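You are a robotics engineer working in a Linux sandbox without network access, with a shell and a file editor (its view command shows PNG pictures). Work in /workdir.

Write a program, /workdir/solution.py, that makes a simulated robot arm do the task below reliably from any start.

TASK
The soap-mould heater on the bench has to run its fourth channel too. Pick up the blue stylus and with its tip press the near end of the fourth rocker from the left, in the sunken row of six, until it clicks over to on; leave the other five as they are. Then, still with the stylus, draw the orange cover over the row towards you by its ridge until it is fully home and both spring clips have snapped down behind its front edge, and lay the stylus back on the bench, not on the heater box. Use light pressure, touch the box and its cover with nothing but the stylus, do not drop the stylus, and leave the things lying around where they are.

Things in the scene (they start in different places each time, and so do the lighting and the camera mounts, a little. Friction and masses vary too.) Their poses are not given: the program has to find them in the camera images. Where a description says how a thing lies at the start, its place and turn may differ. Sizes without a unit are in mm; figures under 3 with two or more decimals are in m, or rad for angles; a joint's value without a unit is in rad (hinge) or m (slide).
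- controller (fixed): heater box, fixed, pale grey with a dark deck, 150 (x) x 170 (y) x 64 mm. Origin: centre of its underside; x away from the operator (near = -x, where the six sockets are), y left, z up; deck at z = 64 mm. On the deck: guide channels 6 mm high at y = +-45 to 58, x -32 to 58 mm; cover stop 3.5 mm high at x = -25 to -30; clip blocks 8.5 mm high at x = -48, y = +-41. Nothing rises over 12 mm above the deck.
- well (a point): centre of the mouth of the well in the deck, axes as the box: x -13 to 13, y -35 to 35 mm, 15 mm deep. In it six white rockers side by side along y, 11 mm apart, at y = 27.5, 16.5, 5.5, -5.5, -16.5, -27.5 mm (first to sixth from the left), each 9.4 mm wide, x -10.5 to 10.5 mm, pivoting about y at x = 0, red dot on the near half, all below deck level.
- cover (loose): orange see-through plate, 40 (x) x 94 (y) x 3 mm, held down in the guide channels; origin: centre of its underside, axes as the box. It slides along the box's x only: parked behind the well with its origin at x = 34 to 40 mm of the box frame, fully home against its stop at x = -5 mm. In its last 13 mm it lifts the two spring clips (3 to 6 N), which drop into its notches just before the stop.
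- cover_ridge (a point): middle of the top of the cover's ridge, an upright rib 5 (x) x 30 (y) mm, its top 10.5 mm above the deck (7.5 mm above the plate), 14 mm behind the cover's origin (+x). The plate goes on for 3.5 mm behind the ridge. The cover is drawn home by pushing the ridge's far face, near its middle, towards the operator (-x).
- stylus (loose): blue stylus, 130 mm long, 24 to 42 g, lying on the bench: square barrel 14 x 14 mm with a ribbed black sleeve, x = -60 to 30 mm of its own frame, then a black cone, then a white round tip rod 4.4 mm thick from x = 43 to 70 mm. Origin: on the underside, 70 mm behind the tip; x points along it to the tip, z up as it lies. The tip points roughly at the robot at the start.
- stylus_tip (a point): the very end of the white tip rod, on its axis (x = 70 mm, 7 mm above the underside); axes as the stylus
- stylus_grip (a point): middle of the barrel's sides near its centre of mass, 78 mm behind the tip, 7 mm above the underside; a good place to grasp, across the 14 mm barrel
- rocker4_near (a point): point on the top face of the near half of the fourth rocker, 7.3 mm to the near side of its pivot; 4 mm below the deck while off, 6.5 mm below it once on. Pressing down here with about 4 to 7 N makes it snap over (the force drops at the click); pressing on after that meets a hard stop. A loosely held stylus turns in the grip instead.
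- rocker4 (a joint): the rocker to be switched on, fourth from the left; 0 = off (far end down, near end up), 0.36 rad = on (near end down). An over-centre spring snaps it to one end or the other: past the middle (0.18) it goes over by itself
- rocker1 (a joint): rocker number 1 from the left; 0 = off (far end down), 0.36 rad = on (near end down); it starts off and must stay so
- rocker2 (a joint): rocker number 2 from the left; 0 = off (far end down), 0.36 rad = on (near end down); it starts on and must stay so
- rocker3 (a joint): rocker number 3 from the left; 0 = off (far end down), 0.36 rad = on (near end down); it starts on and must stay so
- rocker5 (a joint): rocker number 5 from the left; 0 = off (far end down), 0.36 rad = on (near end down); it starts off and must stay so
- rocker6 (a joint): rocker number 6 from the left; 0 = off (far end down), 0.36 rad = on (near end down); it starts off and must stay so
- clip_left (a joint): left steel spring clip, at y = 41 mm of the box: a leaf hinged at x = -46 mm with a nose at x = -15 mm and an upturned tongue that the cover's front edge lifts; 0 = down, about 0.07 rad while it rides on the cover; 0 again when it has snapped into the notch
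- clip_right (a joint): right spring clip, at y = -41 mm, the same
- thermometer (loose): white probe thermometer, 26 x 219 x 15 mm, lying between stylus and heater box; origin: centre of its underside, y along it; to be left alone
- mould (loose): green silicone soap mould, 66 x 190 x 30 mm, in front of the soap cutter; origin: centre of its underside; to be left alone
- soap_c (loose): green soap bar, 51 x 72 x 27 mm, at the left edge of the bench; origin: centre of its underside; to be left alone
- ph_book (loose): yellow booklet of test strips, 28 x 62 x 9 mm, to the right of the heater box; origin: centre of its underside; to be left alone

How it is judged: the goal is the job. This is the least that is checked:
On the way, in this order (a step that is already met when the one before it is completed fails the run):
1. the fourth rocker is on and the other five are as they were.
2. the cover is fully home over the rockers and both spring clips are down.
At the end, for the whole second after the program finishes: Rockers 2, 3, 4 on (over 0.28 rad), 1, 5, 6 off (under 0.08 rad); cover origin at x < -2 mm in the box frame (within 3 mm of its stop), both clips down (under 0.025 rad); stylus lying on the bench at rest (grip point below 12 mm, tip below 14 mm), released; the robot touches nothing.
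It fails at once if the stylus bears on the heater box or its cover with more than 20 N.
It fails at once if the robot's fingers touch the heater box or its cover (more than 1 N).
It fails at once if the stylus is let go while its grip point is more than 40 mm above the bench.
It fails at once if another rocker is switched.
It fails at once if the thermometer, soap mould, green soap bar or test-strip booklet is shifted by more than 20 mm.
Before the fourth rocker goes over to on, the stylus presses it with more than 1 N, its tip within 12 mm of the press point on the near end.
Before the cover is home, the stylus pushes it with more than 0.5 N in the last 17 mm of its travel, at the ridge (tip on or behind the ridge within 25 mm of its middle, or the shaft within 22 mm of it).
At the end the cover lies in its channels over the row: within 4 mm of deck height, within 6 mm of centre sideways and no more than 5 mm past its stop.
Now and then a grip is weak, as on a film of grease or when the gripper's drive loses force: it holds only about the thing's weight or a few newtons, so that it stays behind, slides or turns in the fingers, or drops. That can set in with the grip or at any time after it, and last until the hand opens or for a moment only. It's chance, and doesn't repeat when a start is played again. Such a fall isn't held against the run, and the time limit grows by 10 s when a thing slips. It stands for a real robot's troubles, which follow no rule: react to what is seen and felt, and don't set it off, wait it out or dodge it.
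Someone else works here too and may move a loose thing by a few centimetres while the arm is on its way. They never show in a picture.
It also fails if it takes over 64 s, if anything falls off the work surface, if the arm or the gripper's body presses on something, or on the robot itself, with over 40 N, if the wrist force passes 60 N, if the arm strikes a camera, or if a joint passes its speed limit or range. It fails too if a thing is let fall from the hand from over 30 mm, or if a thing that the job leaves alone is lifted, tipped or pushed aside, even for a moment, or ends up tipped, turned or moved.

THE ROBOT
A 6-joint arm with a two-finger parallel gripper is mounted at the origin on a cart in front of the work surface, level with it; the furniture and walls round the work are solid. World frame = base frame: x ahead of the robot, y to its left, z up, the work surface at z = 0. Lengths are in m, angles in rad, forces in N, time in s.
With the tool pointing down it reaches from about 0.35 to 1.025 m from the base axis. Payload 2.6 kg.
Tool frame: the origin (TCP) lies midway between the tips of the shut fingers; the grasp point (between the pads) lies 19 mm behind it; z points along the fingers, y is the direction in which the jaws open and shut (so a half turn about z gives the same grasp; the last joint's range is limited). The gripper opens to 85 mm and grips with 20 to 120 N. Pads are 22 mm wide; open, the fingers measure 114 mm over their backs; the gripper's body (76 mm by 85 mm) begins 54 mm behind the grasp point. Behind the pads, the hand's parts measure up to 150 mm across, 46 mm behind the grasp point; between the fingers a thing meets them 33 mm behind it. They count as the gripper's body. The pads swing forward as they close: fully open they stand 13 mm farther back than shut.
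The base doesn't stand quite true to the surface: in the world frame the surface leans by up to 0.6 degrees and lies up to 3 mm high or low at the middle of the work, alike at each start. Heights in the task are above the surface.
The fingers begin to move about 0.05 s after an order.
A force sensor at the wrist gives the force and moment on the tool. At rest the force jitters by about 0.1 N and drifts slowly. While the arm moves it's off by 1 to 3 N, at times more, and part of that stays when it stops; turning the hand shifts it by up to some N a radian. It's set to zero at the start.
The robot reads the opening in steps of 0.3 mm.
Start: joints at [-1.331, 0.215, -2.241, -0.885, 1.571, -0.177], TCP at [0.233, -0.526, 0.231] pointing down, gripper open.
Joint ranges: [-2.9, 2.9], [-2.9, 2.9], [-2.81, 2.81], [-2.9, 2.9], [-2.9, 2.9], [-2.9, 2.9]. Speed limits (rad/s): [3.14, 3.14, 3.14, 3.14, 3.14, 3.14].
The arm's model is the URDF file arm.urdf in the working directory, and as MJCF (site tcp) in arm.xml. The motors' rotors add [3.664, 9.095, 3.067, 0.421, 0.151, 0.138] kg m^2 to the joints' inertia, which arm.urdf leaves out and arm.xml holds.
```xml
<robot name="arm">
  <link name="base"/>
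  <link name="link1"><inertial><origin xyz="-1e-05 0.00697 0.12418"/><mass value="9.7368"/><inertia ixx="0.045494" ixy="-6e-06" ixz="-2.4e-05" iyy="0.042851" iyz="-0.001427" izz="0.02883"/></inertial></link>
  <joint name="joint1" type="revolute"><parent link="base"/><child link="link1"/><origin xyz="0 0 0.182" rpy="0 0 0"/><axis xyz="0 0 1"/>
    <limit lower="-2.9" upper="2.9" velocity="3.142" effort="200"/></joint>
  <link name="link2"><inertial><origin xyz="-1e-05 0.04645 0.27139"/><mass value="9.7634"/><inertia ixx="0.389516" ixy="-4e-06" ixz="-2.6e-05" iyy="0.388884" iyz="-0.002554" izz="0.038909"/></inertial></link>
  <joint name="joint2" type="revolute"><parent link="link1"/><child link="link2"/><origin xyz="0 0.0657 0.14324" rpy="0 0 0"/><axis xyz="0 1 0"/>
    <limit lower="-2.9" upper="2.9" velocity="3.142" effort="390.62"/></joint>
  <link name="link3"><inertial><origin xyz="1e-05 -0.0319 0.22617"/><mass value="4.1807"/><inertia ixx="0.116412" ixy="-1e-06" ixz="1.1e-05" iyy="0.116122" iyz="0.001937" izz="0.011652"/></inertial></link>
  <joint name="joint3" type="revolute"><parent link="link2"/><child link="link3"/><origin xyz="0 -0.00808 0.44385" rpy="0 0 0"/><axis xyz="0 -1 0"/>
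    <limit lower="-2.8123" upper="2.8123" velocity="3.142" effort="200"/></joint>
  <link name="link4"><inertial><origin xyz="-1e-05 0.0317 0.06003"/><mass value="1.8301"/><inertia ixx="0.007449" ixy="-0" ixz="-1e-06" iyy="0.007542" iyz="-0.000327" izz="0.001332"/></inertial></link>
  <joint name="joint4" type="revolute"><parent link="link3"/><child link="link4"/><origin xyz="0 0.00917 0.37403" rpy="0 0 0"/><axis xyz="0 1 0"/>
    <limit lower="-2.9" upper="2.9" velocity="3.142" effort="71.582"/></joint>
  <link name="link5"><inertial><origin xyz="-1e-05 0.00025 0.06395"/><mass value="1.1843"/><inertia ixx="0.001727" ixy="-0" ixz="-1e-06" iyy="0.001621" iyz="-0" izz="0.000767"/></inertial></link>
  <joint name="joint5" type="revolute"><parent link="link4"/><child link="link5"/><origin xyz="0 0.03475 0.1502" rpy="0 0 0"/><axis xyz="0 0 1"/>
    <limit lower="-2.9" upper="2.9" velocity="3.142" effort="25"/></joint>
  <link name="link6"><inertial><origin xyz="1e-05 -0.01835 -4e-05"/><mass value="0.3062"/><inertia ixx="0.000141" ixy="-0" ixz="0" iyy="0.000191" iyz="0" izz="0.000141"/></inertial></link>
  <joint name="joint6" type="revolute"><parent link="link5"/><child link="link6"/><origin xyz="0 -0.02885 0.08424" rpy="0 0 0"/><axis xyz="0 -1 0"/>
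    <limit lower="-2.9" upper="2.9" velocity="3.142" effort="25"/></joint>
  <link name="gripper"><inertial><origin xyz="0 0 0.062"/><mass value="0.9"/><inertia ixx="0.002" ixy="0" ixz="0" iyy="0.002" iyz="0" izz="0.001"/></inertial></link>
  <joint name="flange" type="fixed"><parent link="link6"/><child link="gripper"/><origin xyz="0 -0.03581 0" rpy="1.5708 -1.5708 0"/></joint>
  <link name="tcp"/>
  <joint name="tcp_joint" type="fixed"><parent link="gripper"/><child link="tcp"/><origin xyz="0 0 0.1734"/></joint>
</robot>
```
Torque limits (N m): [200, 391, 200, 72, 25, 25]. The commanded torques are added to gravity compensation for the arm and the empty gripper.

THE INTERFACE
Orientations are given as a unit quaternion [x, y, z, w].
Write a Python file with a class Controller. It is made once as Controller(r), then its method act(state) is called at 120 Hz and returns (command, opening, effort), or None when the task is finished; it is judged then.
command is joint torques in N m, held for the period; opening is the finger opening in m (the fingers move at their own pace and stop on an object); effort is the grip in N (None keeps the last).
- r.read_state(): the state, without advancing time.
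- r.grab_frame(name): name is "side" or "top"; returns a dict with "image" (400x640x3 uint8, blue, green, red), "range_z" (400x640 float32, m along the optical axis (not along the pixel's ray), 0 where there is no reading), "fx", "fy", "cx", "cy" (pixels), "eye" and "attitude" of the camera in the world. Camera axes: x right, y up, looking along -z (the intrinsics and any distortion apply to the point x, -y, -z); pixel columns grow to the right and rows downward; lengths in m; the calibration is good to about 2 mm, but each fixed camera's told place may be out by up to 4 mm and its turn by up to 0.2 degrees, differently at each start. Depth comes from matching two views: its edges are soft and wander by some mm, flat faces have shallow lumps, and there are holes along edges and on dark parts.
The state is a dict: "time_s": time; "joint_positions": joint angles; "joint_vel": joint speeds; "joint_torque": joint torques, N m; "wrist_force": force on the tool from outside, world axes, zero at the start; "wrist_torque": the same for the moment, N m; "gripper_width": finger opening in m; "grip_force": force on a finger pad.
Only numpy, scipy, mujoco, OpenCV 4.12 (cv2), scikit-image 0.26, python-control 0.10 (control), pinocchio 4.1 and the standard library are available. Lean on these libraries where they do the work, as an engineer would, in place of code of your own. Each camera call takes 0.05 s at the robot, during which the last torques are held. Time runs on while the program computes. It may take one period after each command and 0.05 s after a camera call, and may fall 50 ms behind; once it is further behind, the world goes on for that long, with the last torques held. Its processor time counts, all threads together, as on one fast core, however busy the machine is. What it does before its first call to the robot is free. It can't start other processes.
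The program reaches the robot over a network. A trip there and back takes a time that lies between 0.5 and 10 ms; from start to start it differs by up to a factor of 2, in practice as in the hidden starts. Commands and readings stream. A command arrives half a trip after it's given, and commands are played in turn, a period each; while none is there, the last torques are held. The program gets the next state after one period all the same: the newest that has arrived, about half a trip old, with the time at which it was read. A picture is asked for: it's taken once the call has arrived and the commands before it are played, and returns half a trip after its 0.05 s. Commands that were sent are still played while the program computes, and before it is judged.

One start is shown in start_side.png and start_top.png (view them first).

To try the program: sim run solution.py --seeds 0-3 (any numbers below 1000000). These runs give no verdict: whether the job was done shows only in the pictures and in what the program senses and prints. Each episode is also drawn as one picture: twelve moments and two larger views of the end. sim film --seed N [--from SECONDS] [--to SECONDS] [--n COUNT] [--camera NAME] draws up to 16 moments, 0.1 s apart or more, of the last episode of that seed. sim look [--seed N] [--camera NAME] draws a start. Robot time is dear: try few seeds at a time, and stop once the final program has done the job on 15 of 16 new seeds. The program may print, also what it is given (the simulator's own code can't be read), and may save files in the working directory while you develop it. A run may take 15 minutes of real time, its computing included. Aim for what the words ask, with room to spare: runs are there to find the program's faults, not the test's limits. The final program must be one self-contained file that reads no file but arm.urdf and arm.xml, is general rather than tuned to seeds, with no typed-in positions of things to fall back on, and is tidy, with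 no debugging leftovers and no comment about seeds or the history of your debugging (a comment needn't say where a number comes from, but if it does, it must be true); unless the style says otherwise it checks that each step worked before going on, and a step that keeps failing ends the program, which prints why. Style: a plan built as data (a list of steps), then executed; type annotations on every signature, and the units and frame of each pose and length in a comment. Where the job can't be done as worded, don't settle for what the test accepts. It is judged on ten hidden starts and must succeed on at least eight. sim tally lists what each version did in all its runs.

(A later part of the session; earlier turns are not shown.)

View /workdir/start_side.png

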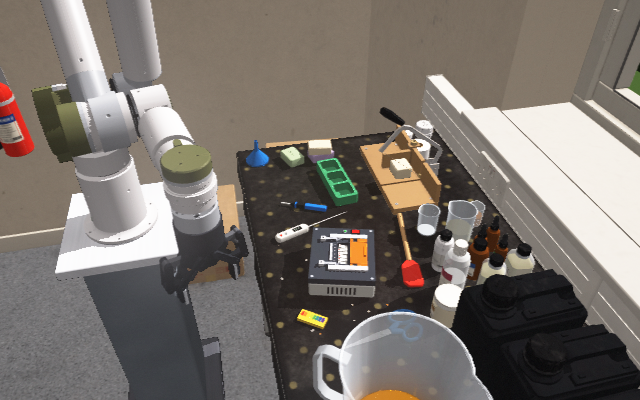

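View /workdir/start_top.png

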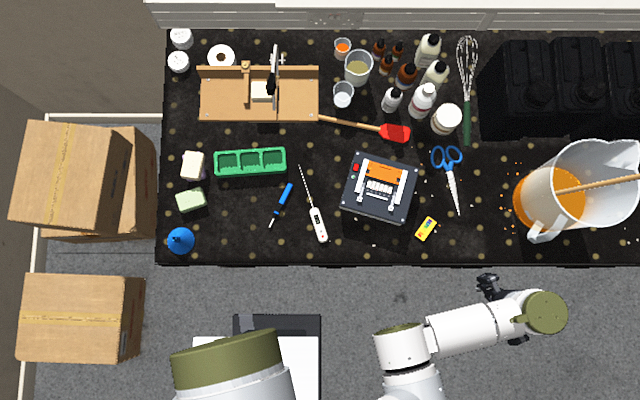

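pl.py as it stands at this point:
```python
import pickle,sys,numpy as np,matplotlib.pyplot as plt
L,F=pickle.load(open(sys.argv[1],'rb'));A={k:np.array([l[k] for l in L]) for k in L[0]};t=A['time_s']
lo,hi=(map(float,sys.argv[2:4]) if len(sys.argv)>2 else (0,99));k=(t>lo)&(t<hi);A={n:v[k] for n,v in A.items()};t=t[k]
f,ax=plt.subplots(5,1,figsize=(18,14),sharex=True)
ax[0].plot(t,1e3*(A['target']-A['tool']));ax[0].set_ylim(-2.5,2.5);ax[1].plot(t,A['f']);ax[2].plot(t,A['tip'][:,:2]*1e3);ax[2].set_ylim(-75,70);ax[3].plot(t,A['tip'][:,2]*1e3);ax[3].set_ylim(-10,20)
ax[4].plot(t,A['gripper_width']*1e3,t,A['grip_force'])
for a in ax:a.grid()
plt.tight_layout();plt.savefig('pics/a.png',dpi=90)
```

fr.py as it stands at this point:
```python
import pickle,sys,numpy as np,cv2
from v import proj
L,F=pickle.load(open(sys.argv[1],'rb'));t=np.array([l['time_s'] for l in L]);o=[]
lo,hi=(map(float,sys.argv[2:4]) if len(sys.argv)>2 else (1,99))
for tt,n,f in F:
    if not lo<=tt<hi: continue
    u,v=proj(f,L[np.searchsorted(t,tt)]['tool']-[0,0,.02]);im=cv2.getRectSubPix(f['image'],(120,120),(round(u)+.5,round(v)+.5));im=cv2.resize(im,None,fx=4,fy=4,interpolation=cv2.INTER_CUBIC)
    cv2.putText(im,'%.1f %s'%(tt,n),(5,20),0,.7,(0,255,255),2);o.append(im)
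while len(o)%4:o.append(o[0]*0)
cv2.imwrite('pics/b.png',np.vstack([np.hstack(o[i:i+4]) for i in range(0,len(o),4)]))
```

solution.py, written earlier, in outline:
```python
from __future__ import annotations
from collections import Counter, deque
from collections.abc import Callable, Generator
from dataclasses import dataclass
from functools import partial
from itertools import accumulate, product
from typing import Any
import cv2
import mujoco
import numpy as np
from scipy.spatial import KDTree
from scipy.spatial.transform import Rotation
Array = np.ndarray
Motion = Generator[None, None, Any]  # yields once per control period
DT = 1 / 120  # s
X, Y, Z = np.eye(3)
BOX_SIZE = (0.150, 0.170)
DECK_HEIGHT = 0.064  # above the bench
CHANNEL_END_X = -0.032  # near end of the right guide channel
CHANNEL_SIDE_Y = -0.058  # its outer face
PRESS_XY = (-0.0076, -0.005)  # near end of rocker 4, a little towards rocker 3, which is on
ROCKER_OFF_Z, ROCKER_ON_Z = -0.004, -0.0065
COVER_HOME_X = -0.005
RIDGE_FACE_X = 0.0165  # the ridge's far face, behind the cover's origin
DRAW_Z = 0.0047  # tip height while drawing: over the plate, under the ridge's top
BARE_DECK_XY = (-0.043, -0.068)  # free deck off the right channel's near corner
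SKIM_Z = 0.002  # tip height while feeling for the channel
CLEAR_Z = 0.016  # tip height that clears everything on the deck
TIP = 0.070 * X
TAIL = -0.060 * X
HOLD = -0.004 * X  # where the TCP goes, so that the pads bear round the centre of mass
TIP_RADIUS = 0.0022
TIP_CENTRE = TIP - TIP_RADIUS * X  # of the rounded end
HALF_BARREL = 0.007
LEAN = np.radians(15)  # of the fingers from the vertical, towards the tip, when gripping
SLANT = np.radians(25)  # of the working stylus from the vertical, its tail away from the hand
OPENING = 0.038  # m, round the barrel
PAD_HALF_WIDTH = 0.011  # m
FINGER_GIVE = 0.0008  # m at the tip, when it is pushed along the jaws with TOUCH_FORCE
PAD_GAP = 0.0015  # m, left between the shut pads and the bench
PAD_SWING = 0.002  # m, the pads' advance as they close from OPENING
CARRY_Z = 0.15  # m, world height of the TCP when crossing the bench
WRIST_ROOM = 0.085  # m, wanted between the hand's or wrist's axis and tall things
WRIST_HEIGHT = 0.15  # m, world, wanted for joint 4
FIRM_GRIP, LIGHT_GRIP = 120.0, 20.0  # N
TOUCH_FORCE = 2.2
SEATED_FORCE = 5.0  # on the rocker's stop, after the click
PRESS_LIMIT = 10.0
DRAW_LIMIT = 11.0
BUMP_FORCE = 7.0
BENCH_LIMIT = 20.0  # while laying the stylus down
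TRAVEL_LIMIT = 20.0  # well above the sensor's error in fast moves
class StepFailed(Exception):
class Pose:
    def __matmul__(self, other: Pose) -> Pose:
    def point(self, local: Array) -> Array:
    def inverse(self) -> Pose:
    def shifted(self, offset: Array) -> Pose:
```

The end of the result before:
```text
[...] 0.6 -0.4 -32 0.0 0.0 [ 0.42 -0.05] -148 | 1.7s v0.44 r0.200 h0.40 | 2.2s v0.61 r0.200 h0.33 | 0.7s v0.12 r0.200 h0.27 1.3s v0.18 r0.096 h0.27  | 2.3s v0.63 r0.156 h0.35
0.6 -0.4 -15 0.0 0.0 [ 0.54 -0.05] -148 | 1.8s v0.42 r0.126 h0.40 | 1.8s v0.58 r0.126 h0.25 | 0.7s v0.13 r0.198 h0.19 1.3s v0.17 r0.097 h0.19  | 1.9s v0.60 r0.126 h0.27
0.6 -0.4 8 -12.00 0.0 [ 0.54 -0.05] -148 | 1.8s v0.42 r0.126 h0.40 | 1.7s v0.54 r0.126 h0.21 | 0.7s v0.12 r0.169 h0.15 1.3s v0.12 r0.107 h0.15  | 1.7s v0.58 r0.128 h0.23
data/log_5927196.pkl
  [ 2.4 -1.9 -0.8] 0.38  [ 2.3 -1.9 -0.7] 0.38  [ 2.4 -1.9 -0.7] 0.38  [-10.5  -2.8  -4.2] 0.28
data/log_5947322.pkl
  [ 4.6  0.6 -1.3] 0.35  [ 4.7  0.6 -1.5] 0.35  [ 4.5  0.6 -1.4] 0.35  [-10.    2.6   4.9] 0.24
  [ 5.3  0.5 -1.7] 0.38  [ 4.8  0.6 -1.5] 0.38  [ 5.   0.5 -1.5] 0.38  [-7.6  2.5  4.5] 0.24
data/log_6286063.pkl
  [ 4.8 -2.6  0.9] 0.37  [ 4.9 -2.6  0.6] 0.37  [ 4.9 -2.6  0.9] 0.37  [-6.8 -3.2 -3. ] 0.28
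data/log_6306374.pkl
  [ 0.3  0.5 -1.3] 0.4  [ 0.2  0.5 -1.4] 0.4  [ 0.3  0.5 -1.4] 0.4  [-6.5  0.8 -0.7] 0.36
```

```bash
cd /workdir; cat > fault_drop.py <<'E'
_C=Controller
class Controller(_C):
    def act(s,st):
        out=super().act(st)
        if out is not None and T0<st['time_s']<T0+.35: return out[0],OPEN,out[2]
        return out
E
cat > fault_turn.py <<'E'
_o=Job.close_on_barrel;_n=[np.radians(-35),np.radians(45)]
def _c(s,g):
    yield from _o(s,g)
    if _n: s.in_hand=grasp_pose(_n.pop(),g.p+np.array([0,0,.004])).inverse()
Job.close_on_barrel=_c
E
(cat solution.py tail.py; echo "T0,OPEN=12.6,.03"; cat fault_drop.py) > f1.py; cat solution.py tail.py fault_turn.py > f3.py
sim run f1.py --seeds 6 & sim run f3.py --seeds 7 > f3.txt; wait; cat f3.txt
```

```text
seed 6: ran (65.28 s, 0.76 s of it while the program computed)
  peaks (forces smoothed over 0.04 s; joint_speed as a share of its limit): {'wrist_N': 11.01, 'joint_speed': 0.62}
  printed:
    data/log_154779920.pkl
      0.0 s  find the box and the stylus
    deck [ 0.5588 -0.317   0.0639] [ 0.0027  0.0078 -0.0001] -16.7
      0.1 s  choose the hand's stance
    stance 0.0 0.0
      0.3 s  grip the stylus
    recheck [ 0.0006 -0.0011  0.    ] 157.9 1.02
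    bench True 0.0012
    width 0.010079999999999999 118.77962708473206
      5.3 s  lift the stylus
    in hand [-0.0037  0.      0.001 ] -0.9
      6.7 s  stand the stylus over the box
    upright [ 0.004   0.0003 -0.0141] 0.33
      8.2 s  feel the deck
     10.8 s  failed: the tip did not feel the deck
     11.4 s  give up the old grip
    in hand [-0.0034  0.      0.0125] -109.2
     13.2 s  failed: the stylus has slipped out of the fingers
     13.5 s  find the stylus again
    stylus [0.4859 0.1155 0.0089] [139.  -0.] True
     15.4 s  fetch the stray stylus
    fetch -0.028 0.0 0.009 0.010107656754965747
    width 0.012599999999999998 42.06444203853607
     21.6 s  failed: the stylus has slipped out of the fingers
     22.6 s  find the stylus again
    stylus [0.4888 0.119  0.0087] [139.4  -0. ] True
     24.7 s  fetch the stray stylus
    fetch -0.028 0.0 0.009 0.010268281117250198
    width 0.012599999999999998 41.983011960983276
     31.7 s  bring it back to its place
    in hand [-0.0028  0.     -0.0023] 5.0
    laid 0.0005
    in hand [-0.003 -0.     0.   ] 0.3
     37.0 s  grip the stylus
    recheck [0.0009 0.0006 0.    ] 159.8 0.89
    bench True 0.0001
    width 0.010079999999999999 118.72705936431885
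     40.1 s  lift the stylus
    in hand [-0.004  -0.      0.0047] -4.8
     41.4 s  stand the stylus over the box
    upright [ 0.0033  0.0024 -0.0046] 0.37
     43.0 s  feel the deck
    touch the deck [-42.8  -68.21  -2.42]
     45.4 s  feel the guide channel
    touch the channel's end [-33.64 -55.04   1.79]
    touch the channel's side [-15.2  -60.23   2.41]
     48.9 s  press the fourth rocker
    touch the rocker [-7.14 -5.33 -3.84]
    press True [-7.48 -5.53 -7.22]
     52.2 s  draw the cover home
    draw 0.0638 True [11.3   0.14  6.05]
    cover -0.0051
     57.8 s  lay the stylus down
    in hand [-0.0161  0.     -0.0035] 8.4
    laid 0.0005
    in hand [-0.0039 -0.      0.0046] -5.8
     63.6 s  check that it lies on the bench
    final 0.9
    Done: the fourth rocker is on, the cover is home and the stylus is on the bench.
seed 6 drawn, picture: /workdir/pics/film_21_6.png
1 run
seed 7: ran (14.79 s, 0.42 s of it while the program computed)
  peaks (forces smoothed over 0.04 s; joint_speed as a share of its limit): {'wrist_N': 28.42, 'joint_speed': 0.66}
  printed:
    data/log_154777730.pkl
      0.0 s  find the box and the stylus
    deck [ 0.5754 -0.2447  0.0618] [-0.0051  0.002   0.0047] -21.44
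      0.1 s  choose the hand's stance
    stance 24.000000000000004 0.0
      0.4 s  grip the stylus
    recheck [-0.     -0.0035  0.    ] 148.1 0.95
    bench True 0.0015
    width 0.010079999999999999 118.77846479415894
      5.5 s  lift the stylus
    in hand [-0.0031  0.      0.0025] -31.1
      6.0 s  failed: the stylus has shifted in the fingers
      6.5 s  give up the old grip
    in hand [-0.003  -0.      0.0025] -31.2
      8.8 s  failed: something is in the way
      9.2 s  give up the old grip
    in hand [-0.0041 -0.      0.0017] -29.8
     10.9 s  failed: something is in the way
     11.3 s  give up the old grip
    in hand [-0.0046 -0.      0.0016] -30.8
     13.1 s  failed: something is in the way
    Giving up: could not give up the old grip in 3 tries (something is in the way).
seed 7 drawn, picture: /workdir/pics/film_22_7.png
1 run
```

```bash
cd /workdir; python pl.py data/log_154777730.pkl 5 11; cp pics/a.png pics/c.png; python pl.py data/log_154779920.pkl 6 34; python fr.py data/log_154779920.pkl 8 64
```

View /workdir/pics/c.png

View /workdir/pics/a.png

View /workdir/pics/b.png

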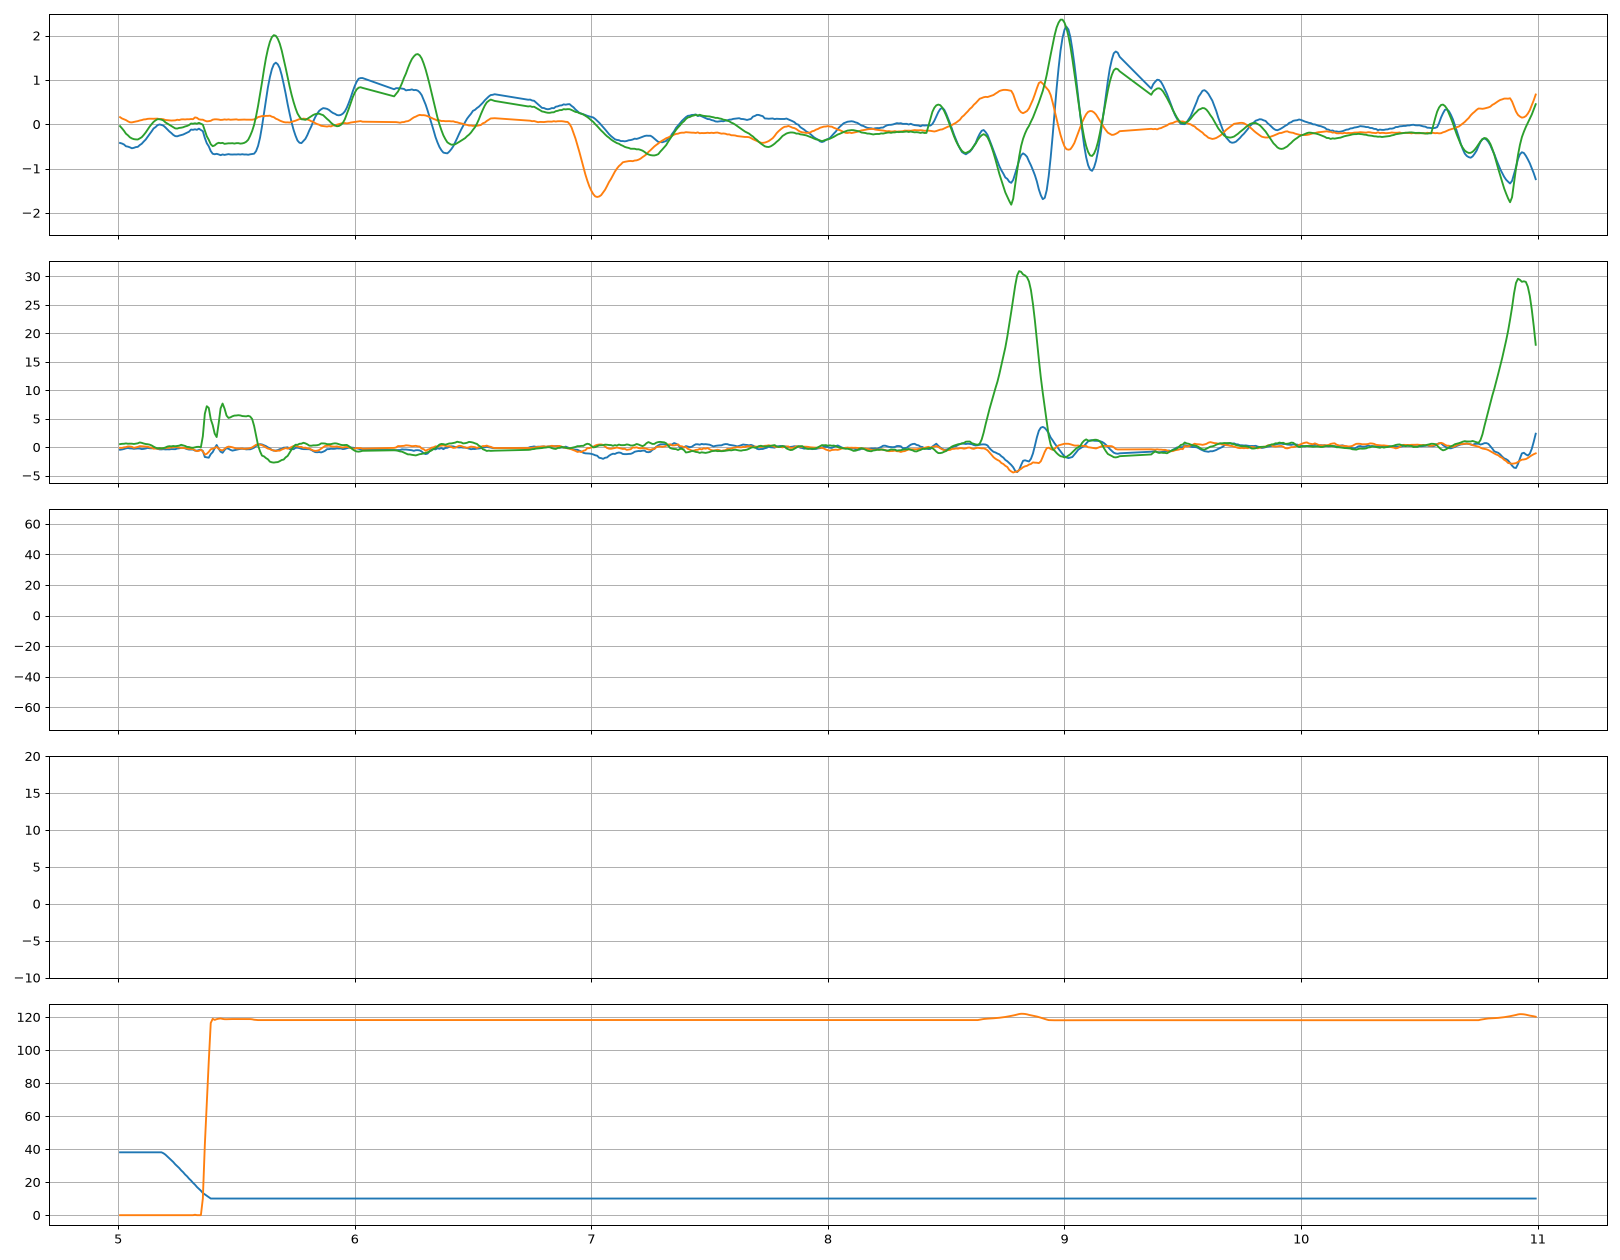

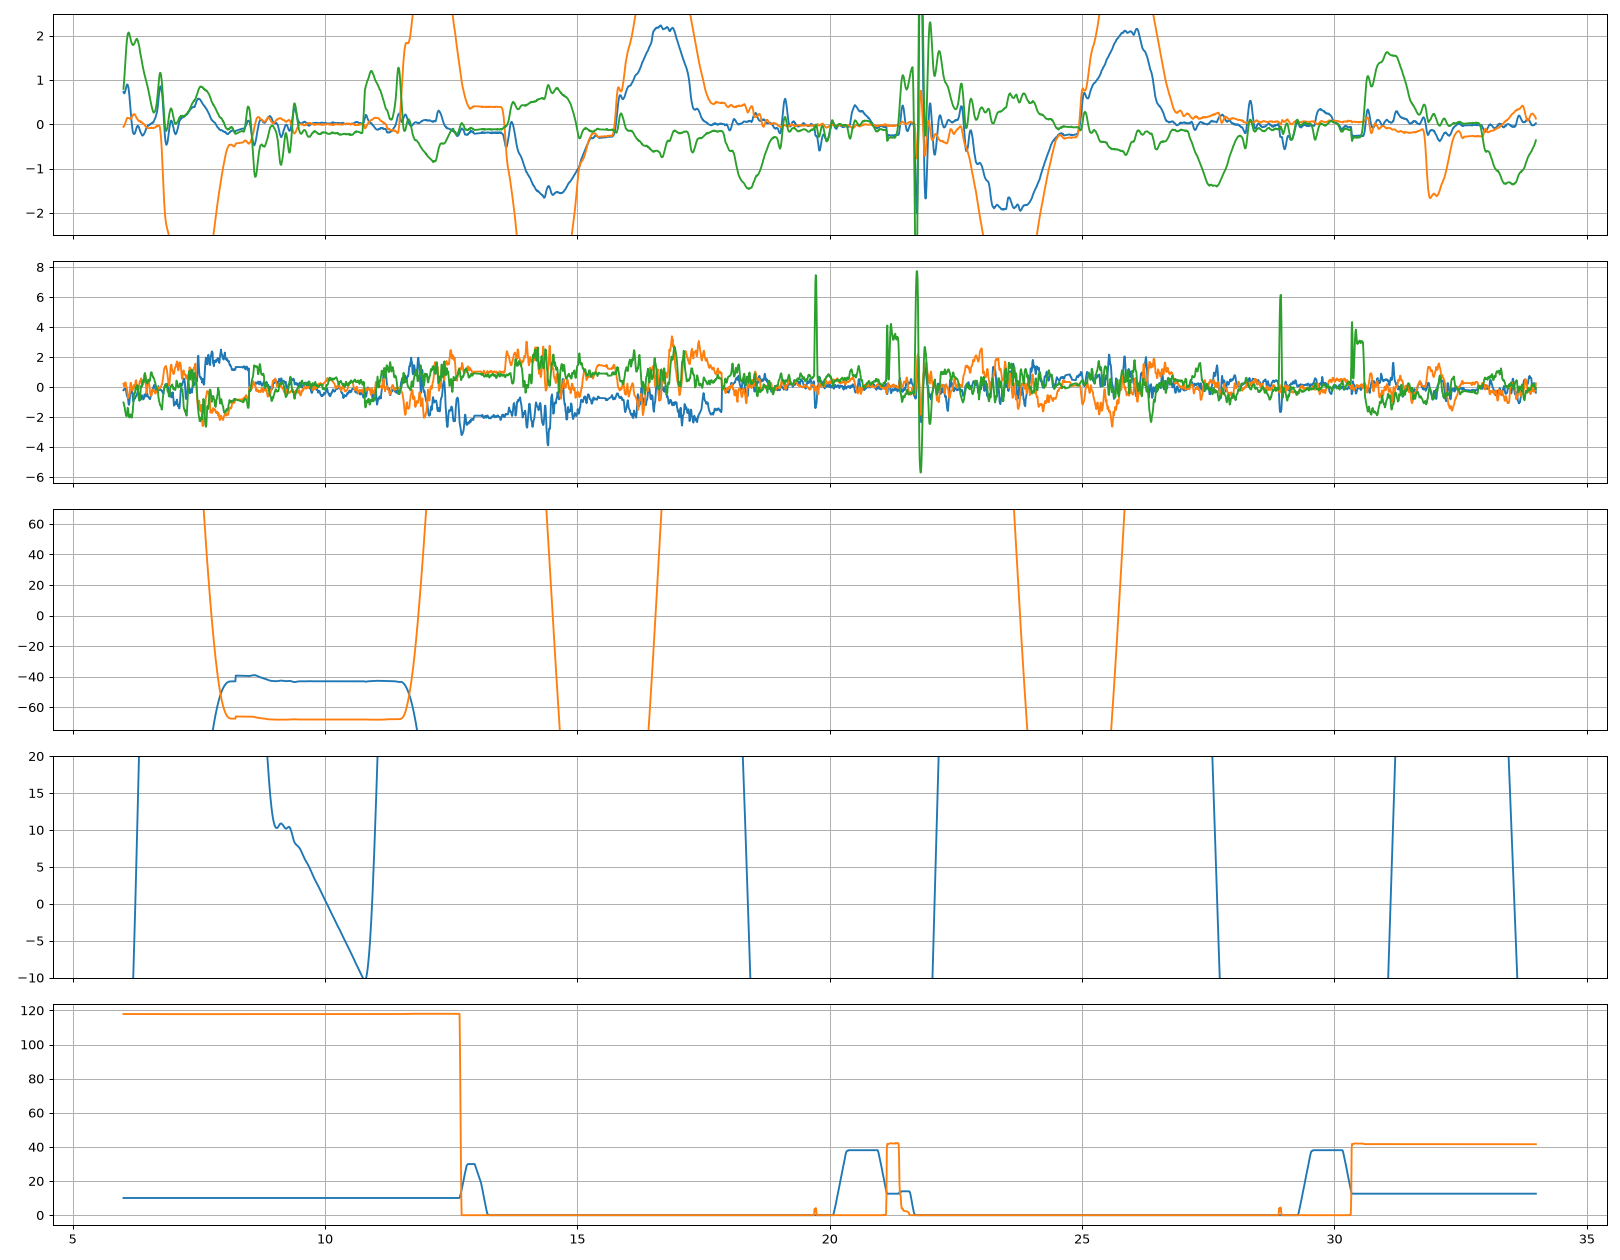

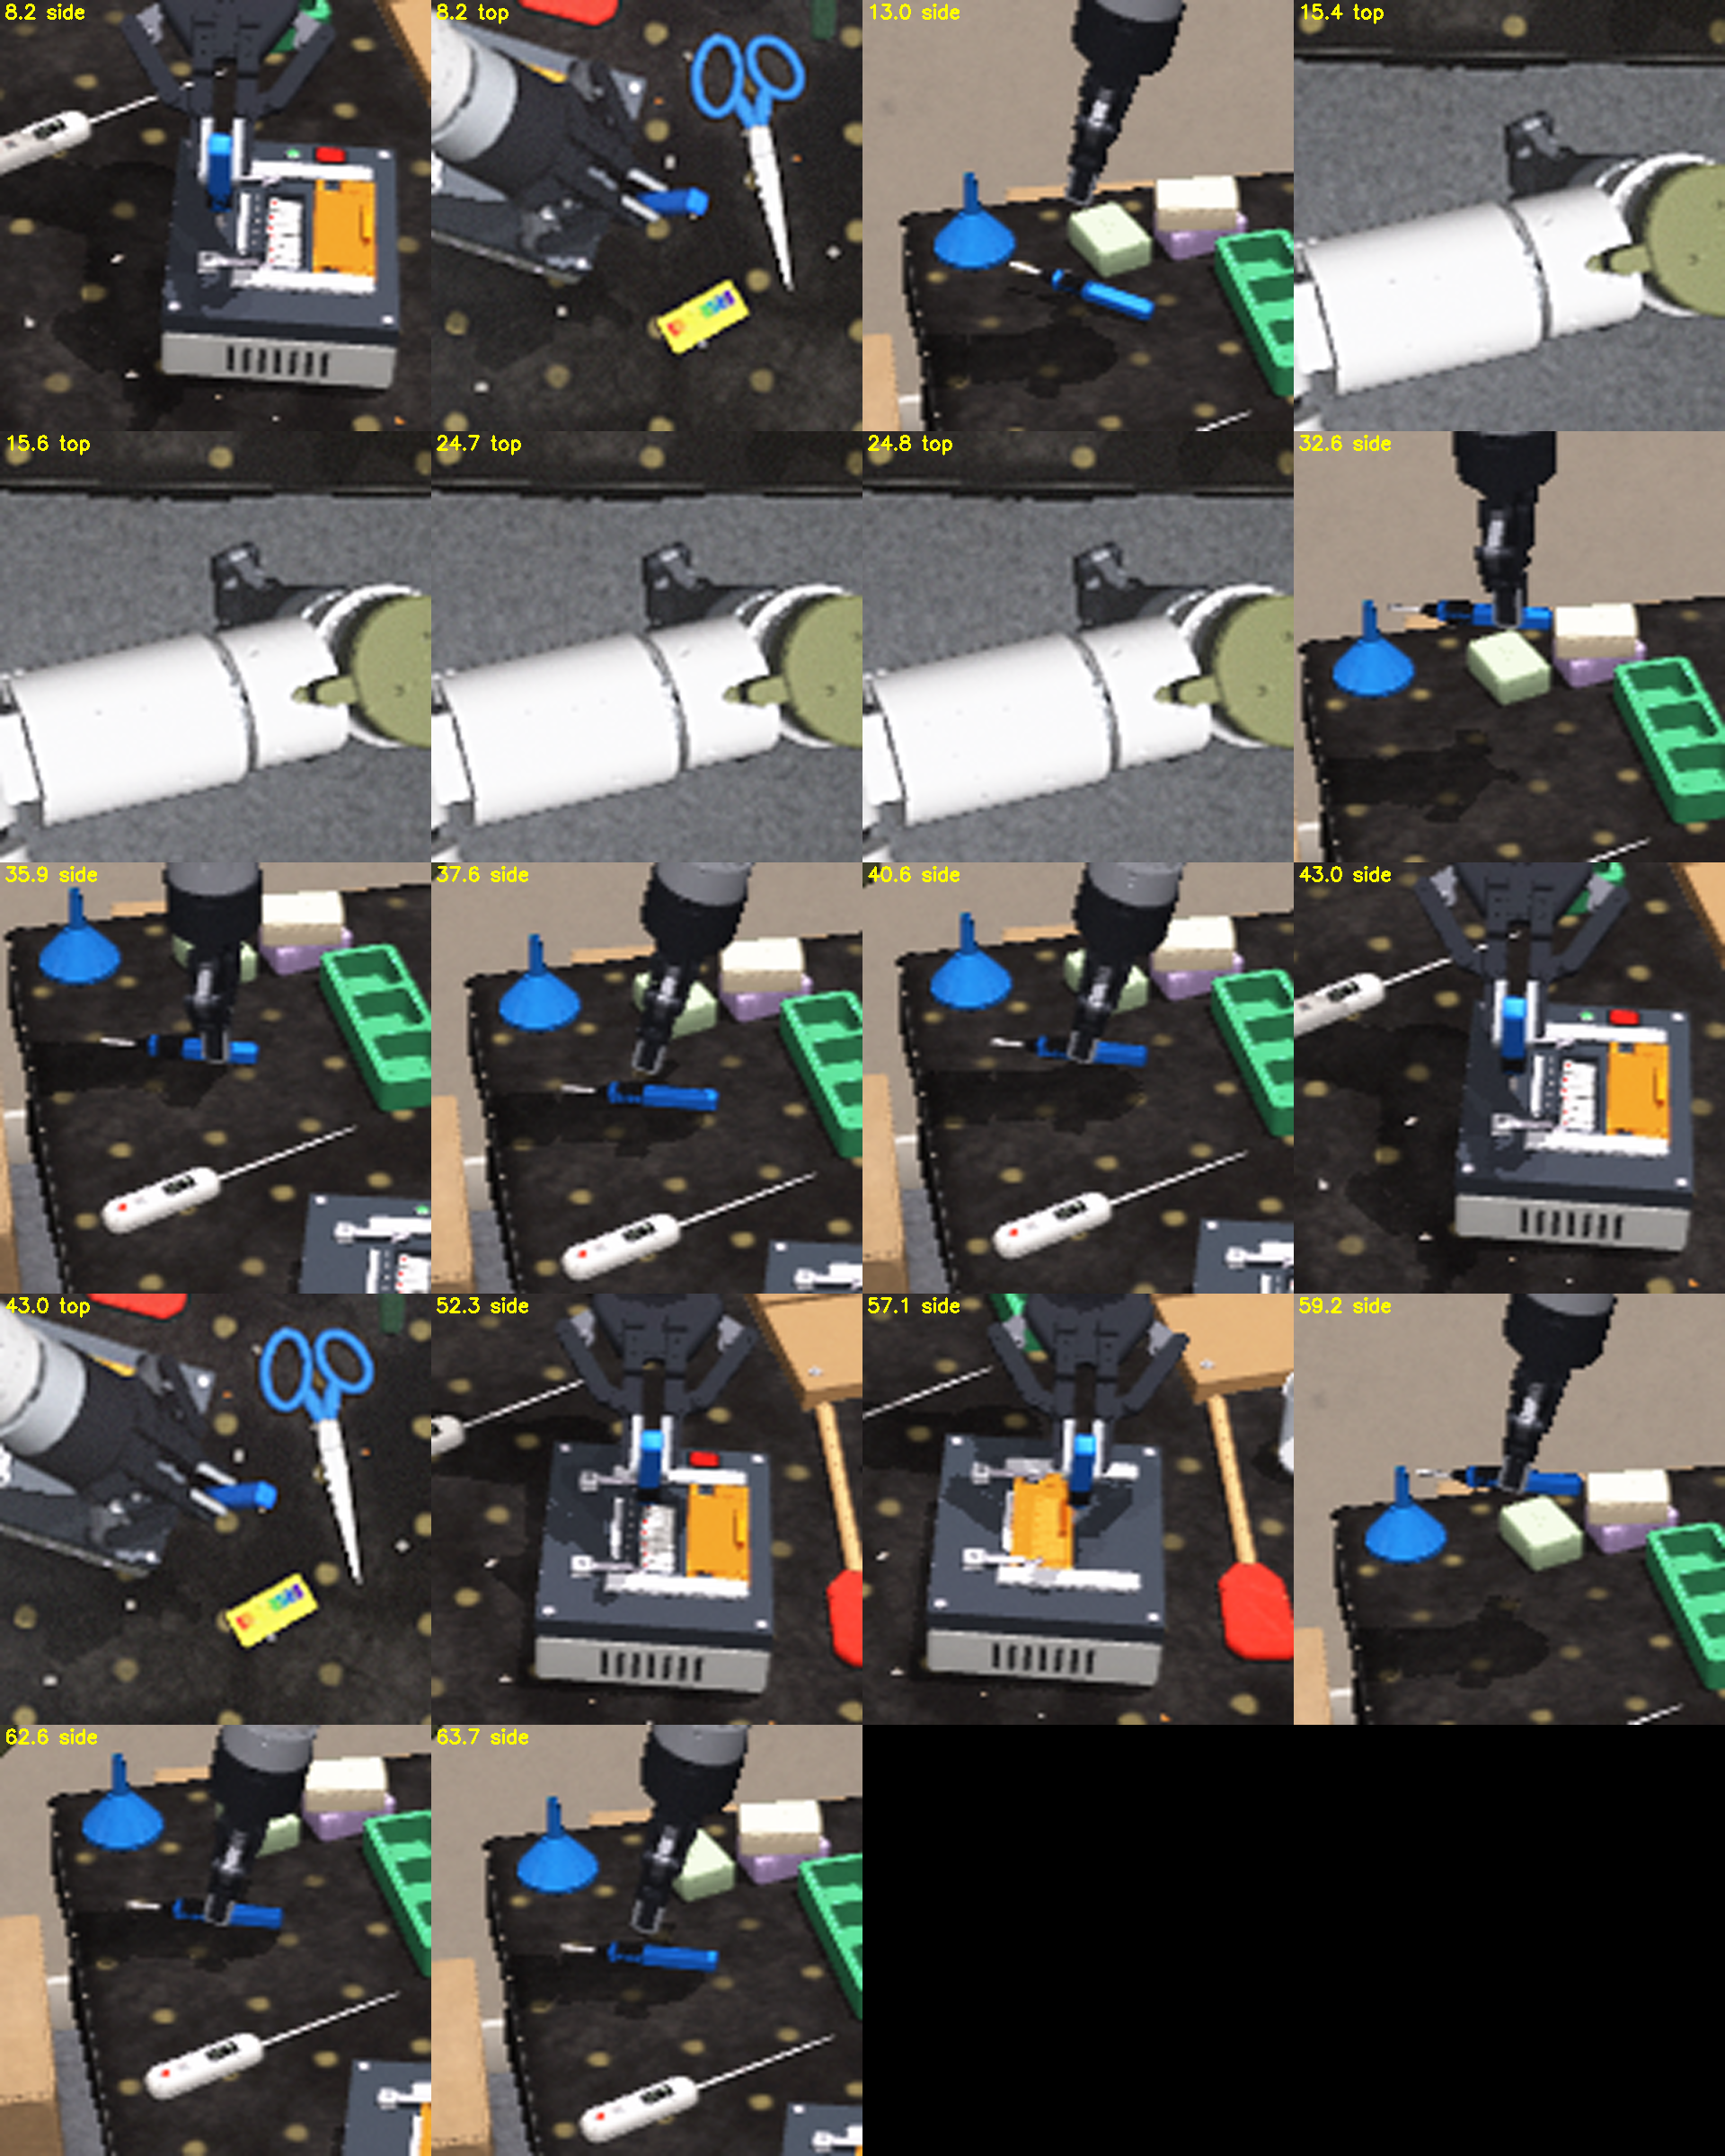

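```bash
cd /workdir; cat > th3.py <<'E'
import pickle,glob,sys,time
import solution
from solution import *
arm=Arm();ih=GRASP.inverse()
if len(sys.argv)>1:
  C=[]
  for fn in sorted(glob.glob('data/log_*')):
    if '154777730' in fn: continue
    L,F=pickle.load(open(fn,'rb'));t=np.array([l['time_s'] for l in L])
    top,side=View(F[0][2]),View(F[1][2]);c=top.cloud();a=find_deck(top,c);gap=fit_deck(side,a.shifted((deck_level(side.cloud(),a)-a.p[2])*Z))[0].p-a.p;st=find_stylus(top,c)
    off={'top':gap/2,'side':-gap/2};cl={'top':top.other_blue(st),'side':side.other_blue(st.shifted(gap))}
    for tt in sorted({x[0] for x in F}):
        l=L[np.searchsorted(t,tt)]
        if l['grip_force']<50: continue
        V=[]
        for t2,n,f in F:
            if t2==tt:v=View(f);v.camera=v.camera.shifted(off[n]);v.blue[cl[n]]=0;V.append(v)
        C.append((fn,tt,V,arm.forward(l['joint_positions'])@ih))
  pickle.dump(C,open('cases.pkl','wb'))
C=pickle.load(open('cases.pkl','rb'));rng=np.random.default_rng(0)
for fn,tt,V,held in C:
    if len(V)==2:
        print(fn[9:-4],round(tt,1),end='')
        for k in range(5):
            s,m=fit_stylus(V,held.shifted(rng.normal(0,.003,3)*(k>0)),.008*np.eye(3),np.empty((0,3)),rod=.5);print(' ',((s.p-held.p)*1e3).round(0),round(m,3),end='')
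        print()
for fn,tt,V,held in C:
    if len(V)==1 and held.R[2,0]>-.5:
        d=held.inverse()@find_held_stylus(V[0],held);print((d.p[::2]*1e3).round(0),round(np.degrees(d.pitch),1),end='; ')
E
python th3.py 1
```

```text
154779920 8.2  [  4.   0. -14.] 0.333  [  4.   0. -14.] 0.333  [  4.   0. -14.] 0.333  [  4.   0. -14.] 0.333  [  4.   0. -14.] 0.332
154779920 43.0  [ 3.  2. -5.] 0.367  [ 3.  2. -5.] 0.368  [ 3.  2. -5.] 0.367  [ 3.  2. -5.] 0.368  [ 3.  2. -5.] 0.367
5927196 8.9  [ 2. -0. -2.] 0.382  [ 2. -0. -2.] 0.382  [ 2. -0. -2.] 0.382  [ 2. -0. -2.] 0.382  [ 2. -0. -3.] 0.382
5947322 13.9  [-0.  1. -5.] 0.346  [-0.  1. -5.] 0.346  [-0.  1. -5.] 0.347  [-0.  1. -5.] 0.346  [-0.  1. -5.] 0.346
5947322 24.8  [-0.  1. -6.] 0.376  [-0.  1. -5.] 0.376  [-0.  1. -5.] 0.376  [-0.  1. -5.] 0.376  [-0.  1. -5.] 0.376
6286063 8.2  [ 3.  2. -4.] 0.366  [ 3.  2. -4.] 0.366  [ 3.  2. -4.] 0.366  [ 3.  2. -4.] 0.366  [ 3.  2. -4.] 0.366
6306374 8.8  [-1. -0. -1.] 0.4  [-1. -0. -1.] 0.4  [-1. -0. -1.] 0.399  [-1. -0. -1.] 0.4  [-1. -0. -1.] 0.4
[-4.  1.] -0.9; [-4.  5.] -4.8; [-16.  -3.] 8.4; [-4.  5.] -5.8; [-1. -2.] -0.2; [-0. -2.] -0.2; [-1. -4.] -0.5; [ 1. -4.] -0.9; [-0. -4.] -0.2; [-1. -2.] -0.4; [-1. -2.] -0.5; [-2. -2.] -0.3; [-1. -2.] -0.7; [-1. -2.] -0.6; [-0. -2.] -0.2; [-4.  1.] -0.6; [-3. -0.] 0.4; [-4.  1.] -0.4; [-3. -2.] -0.9; [-3. -2.] -1.0; [-3. -2.] -0.5;
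```

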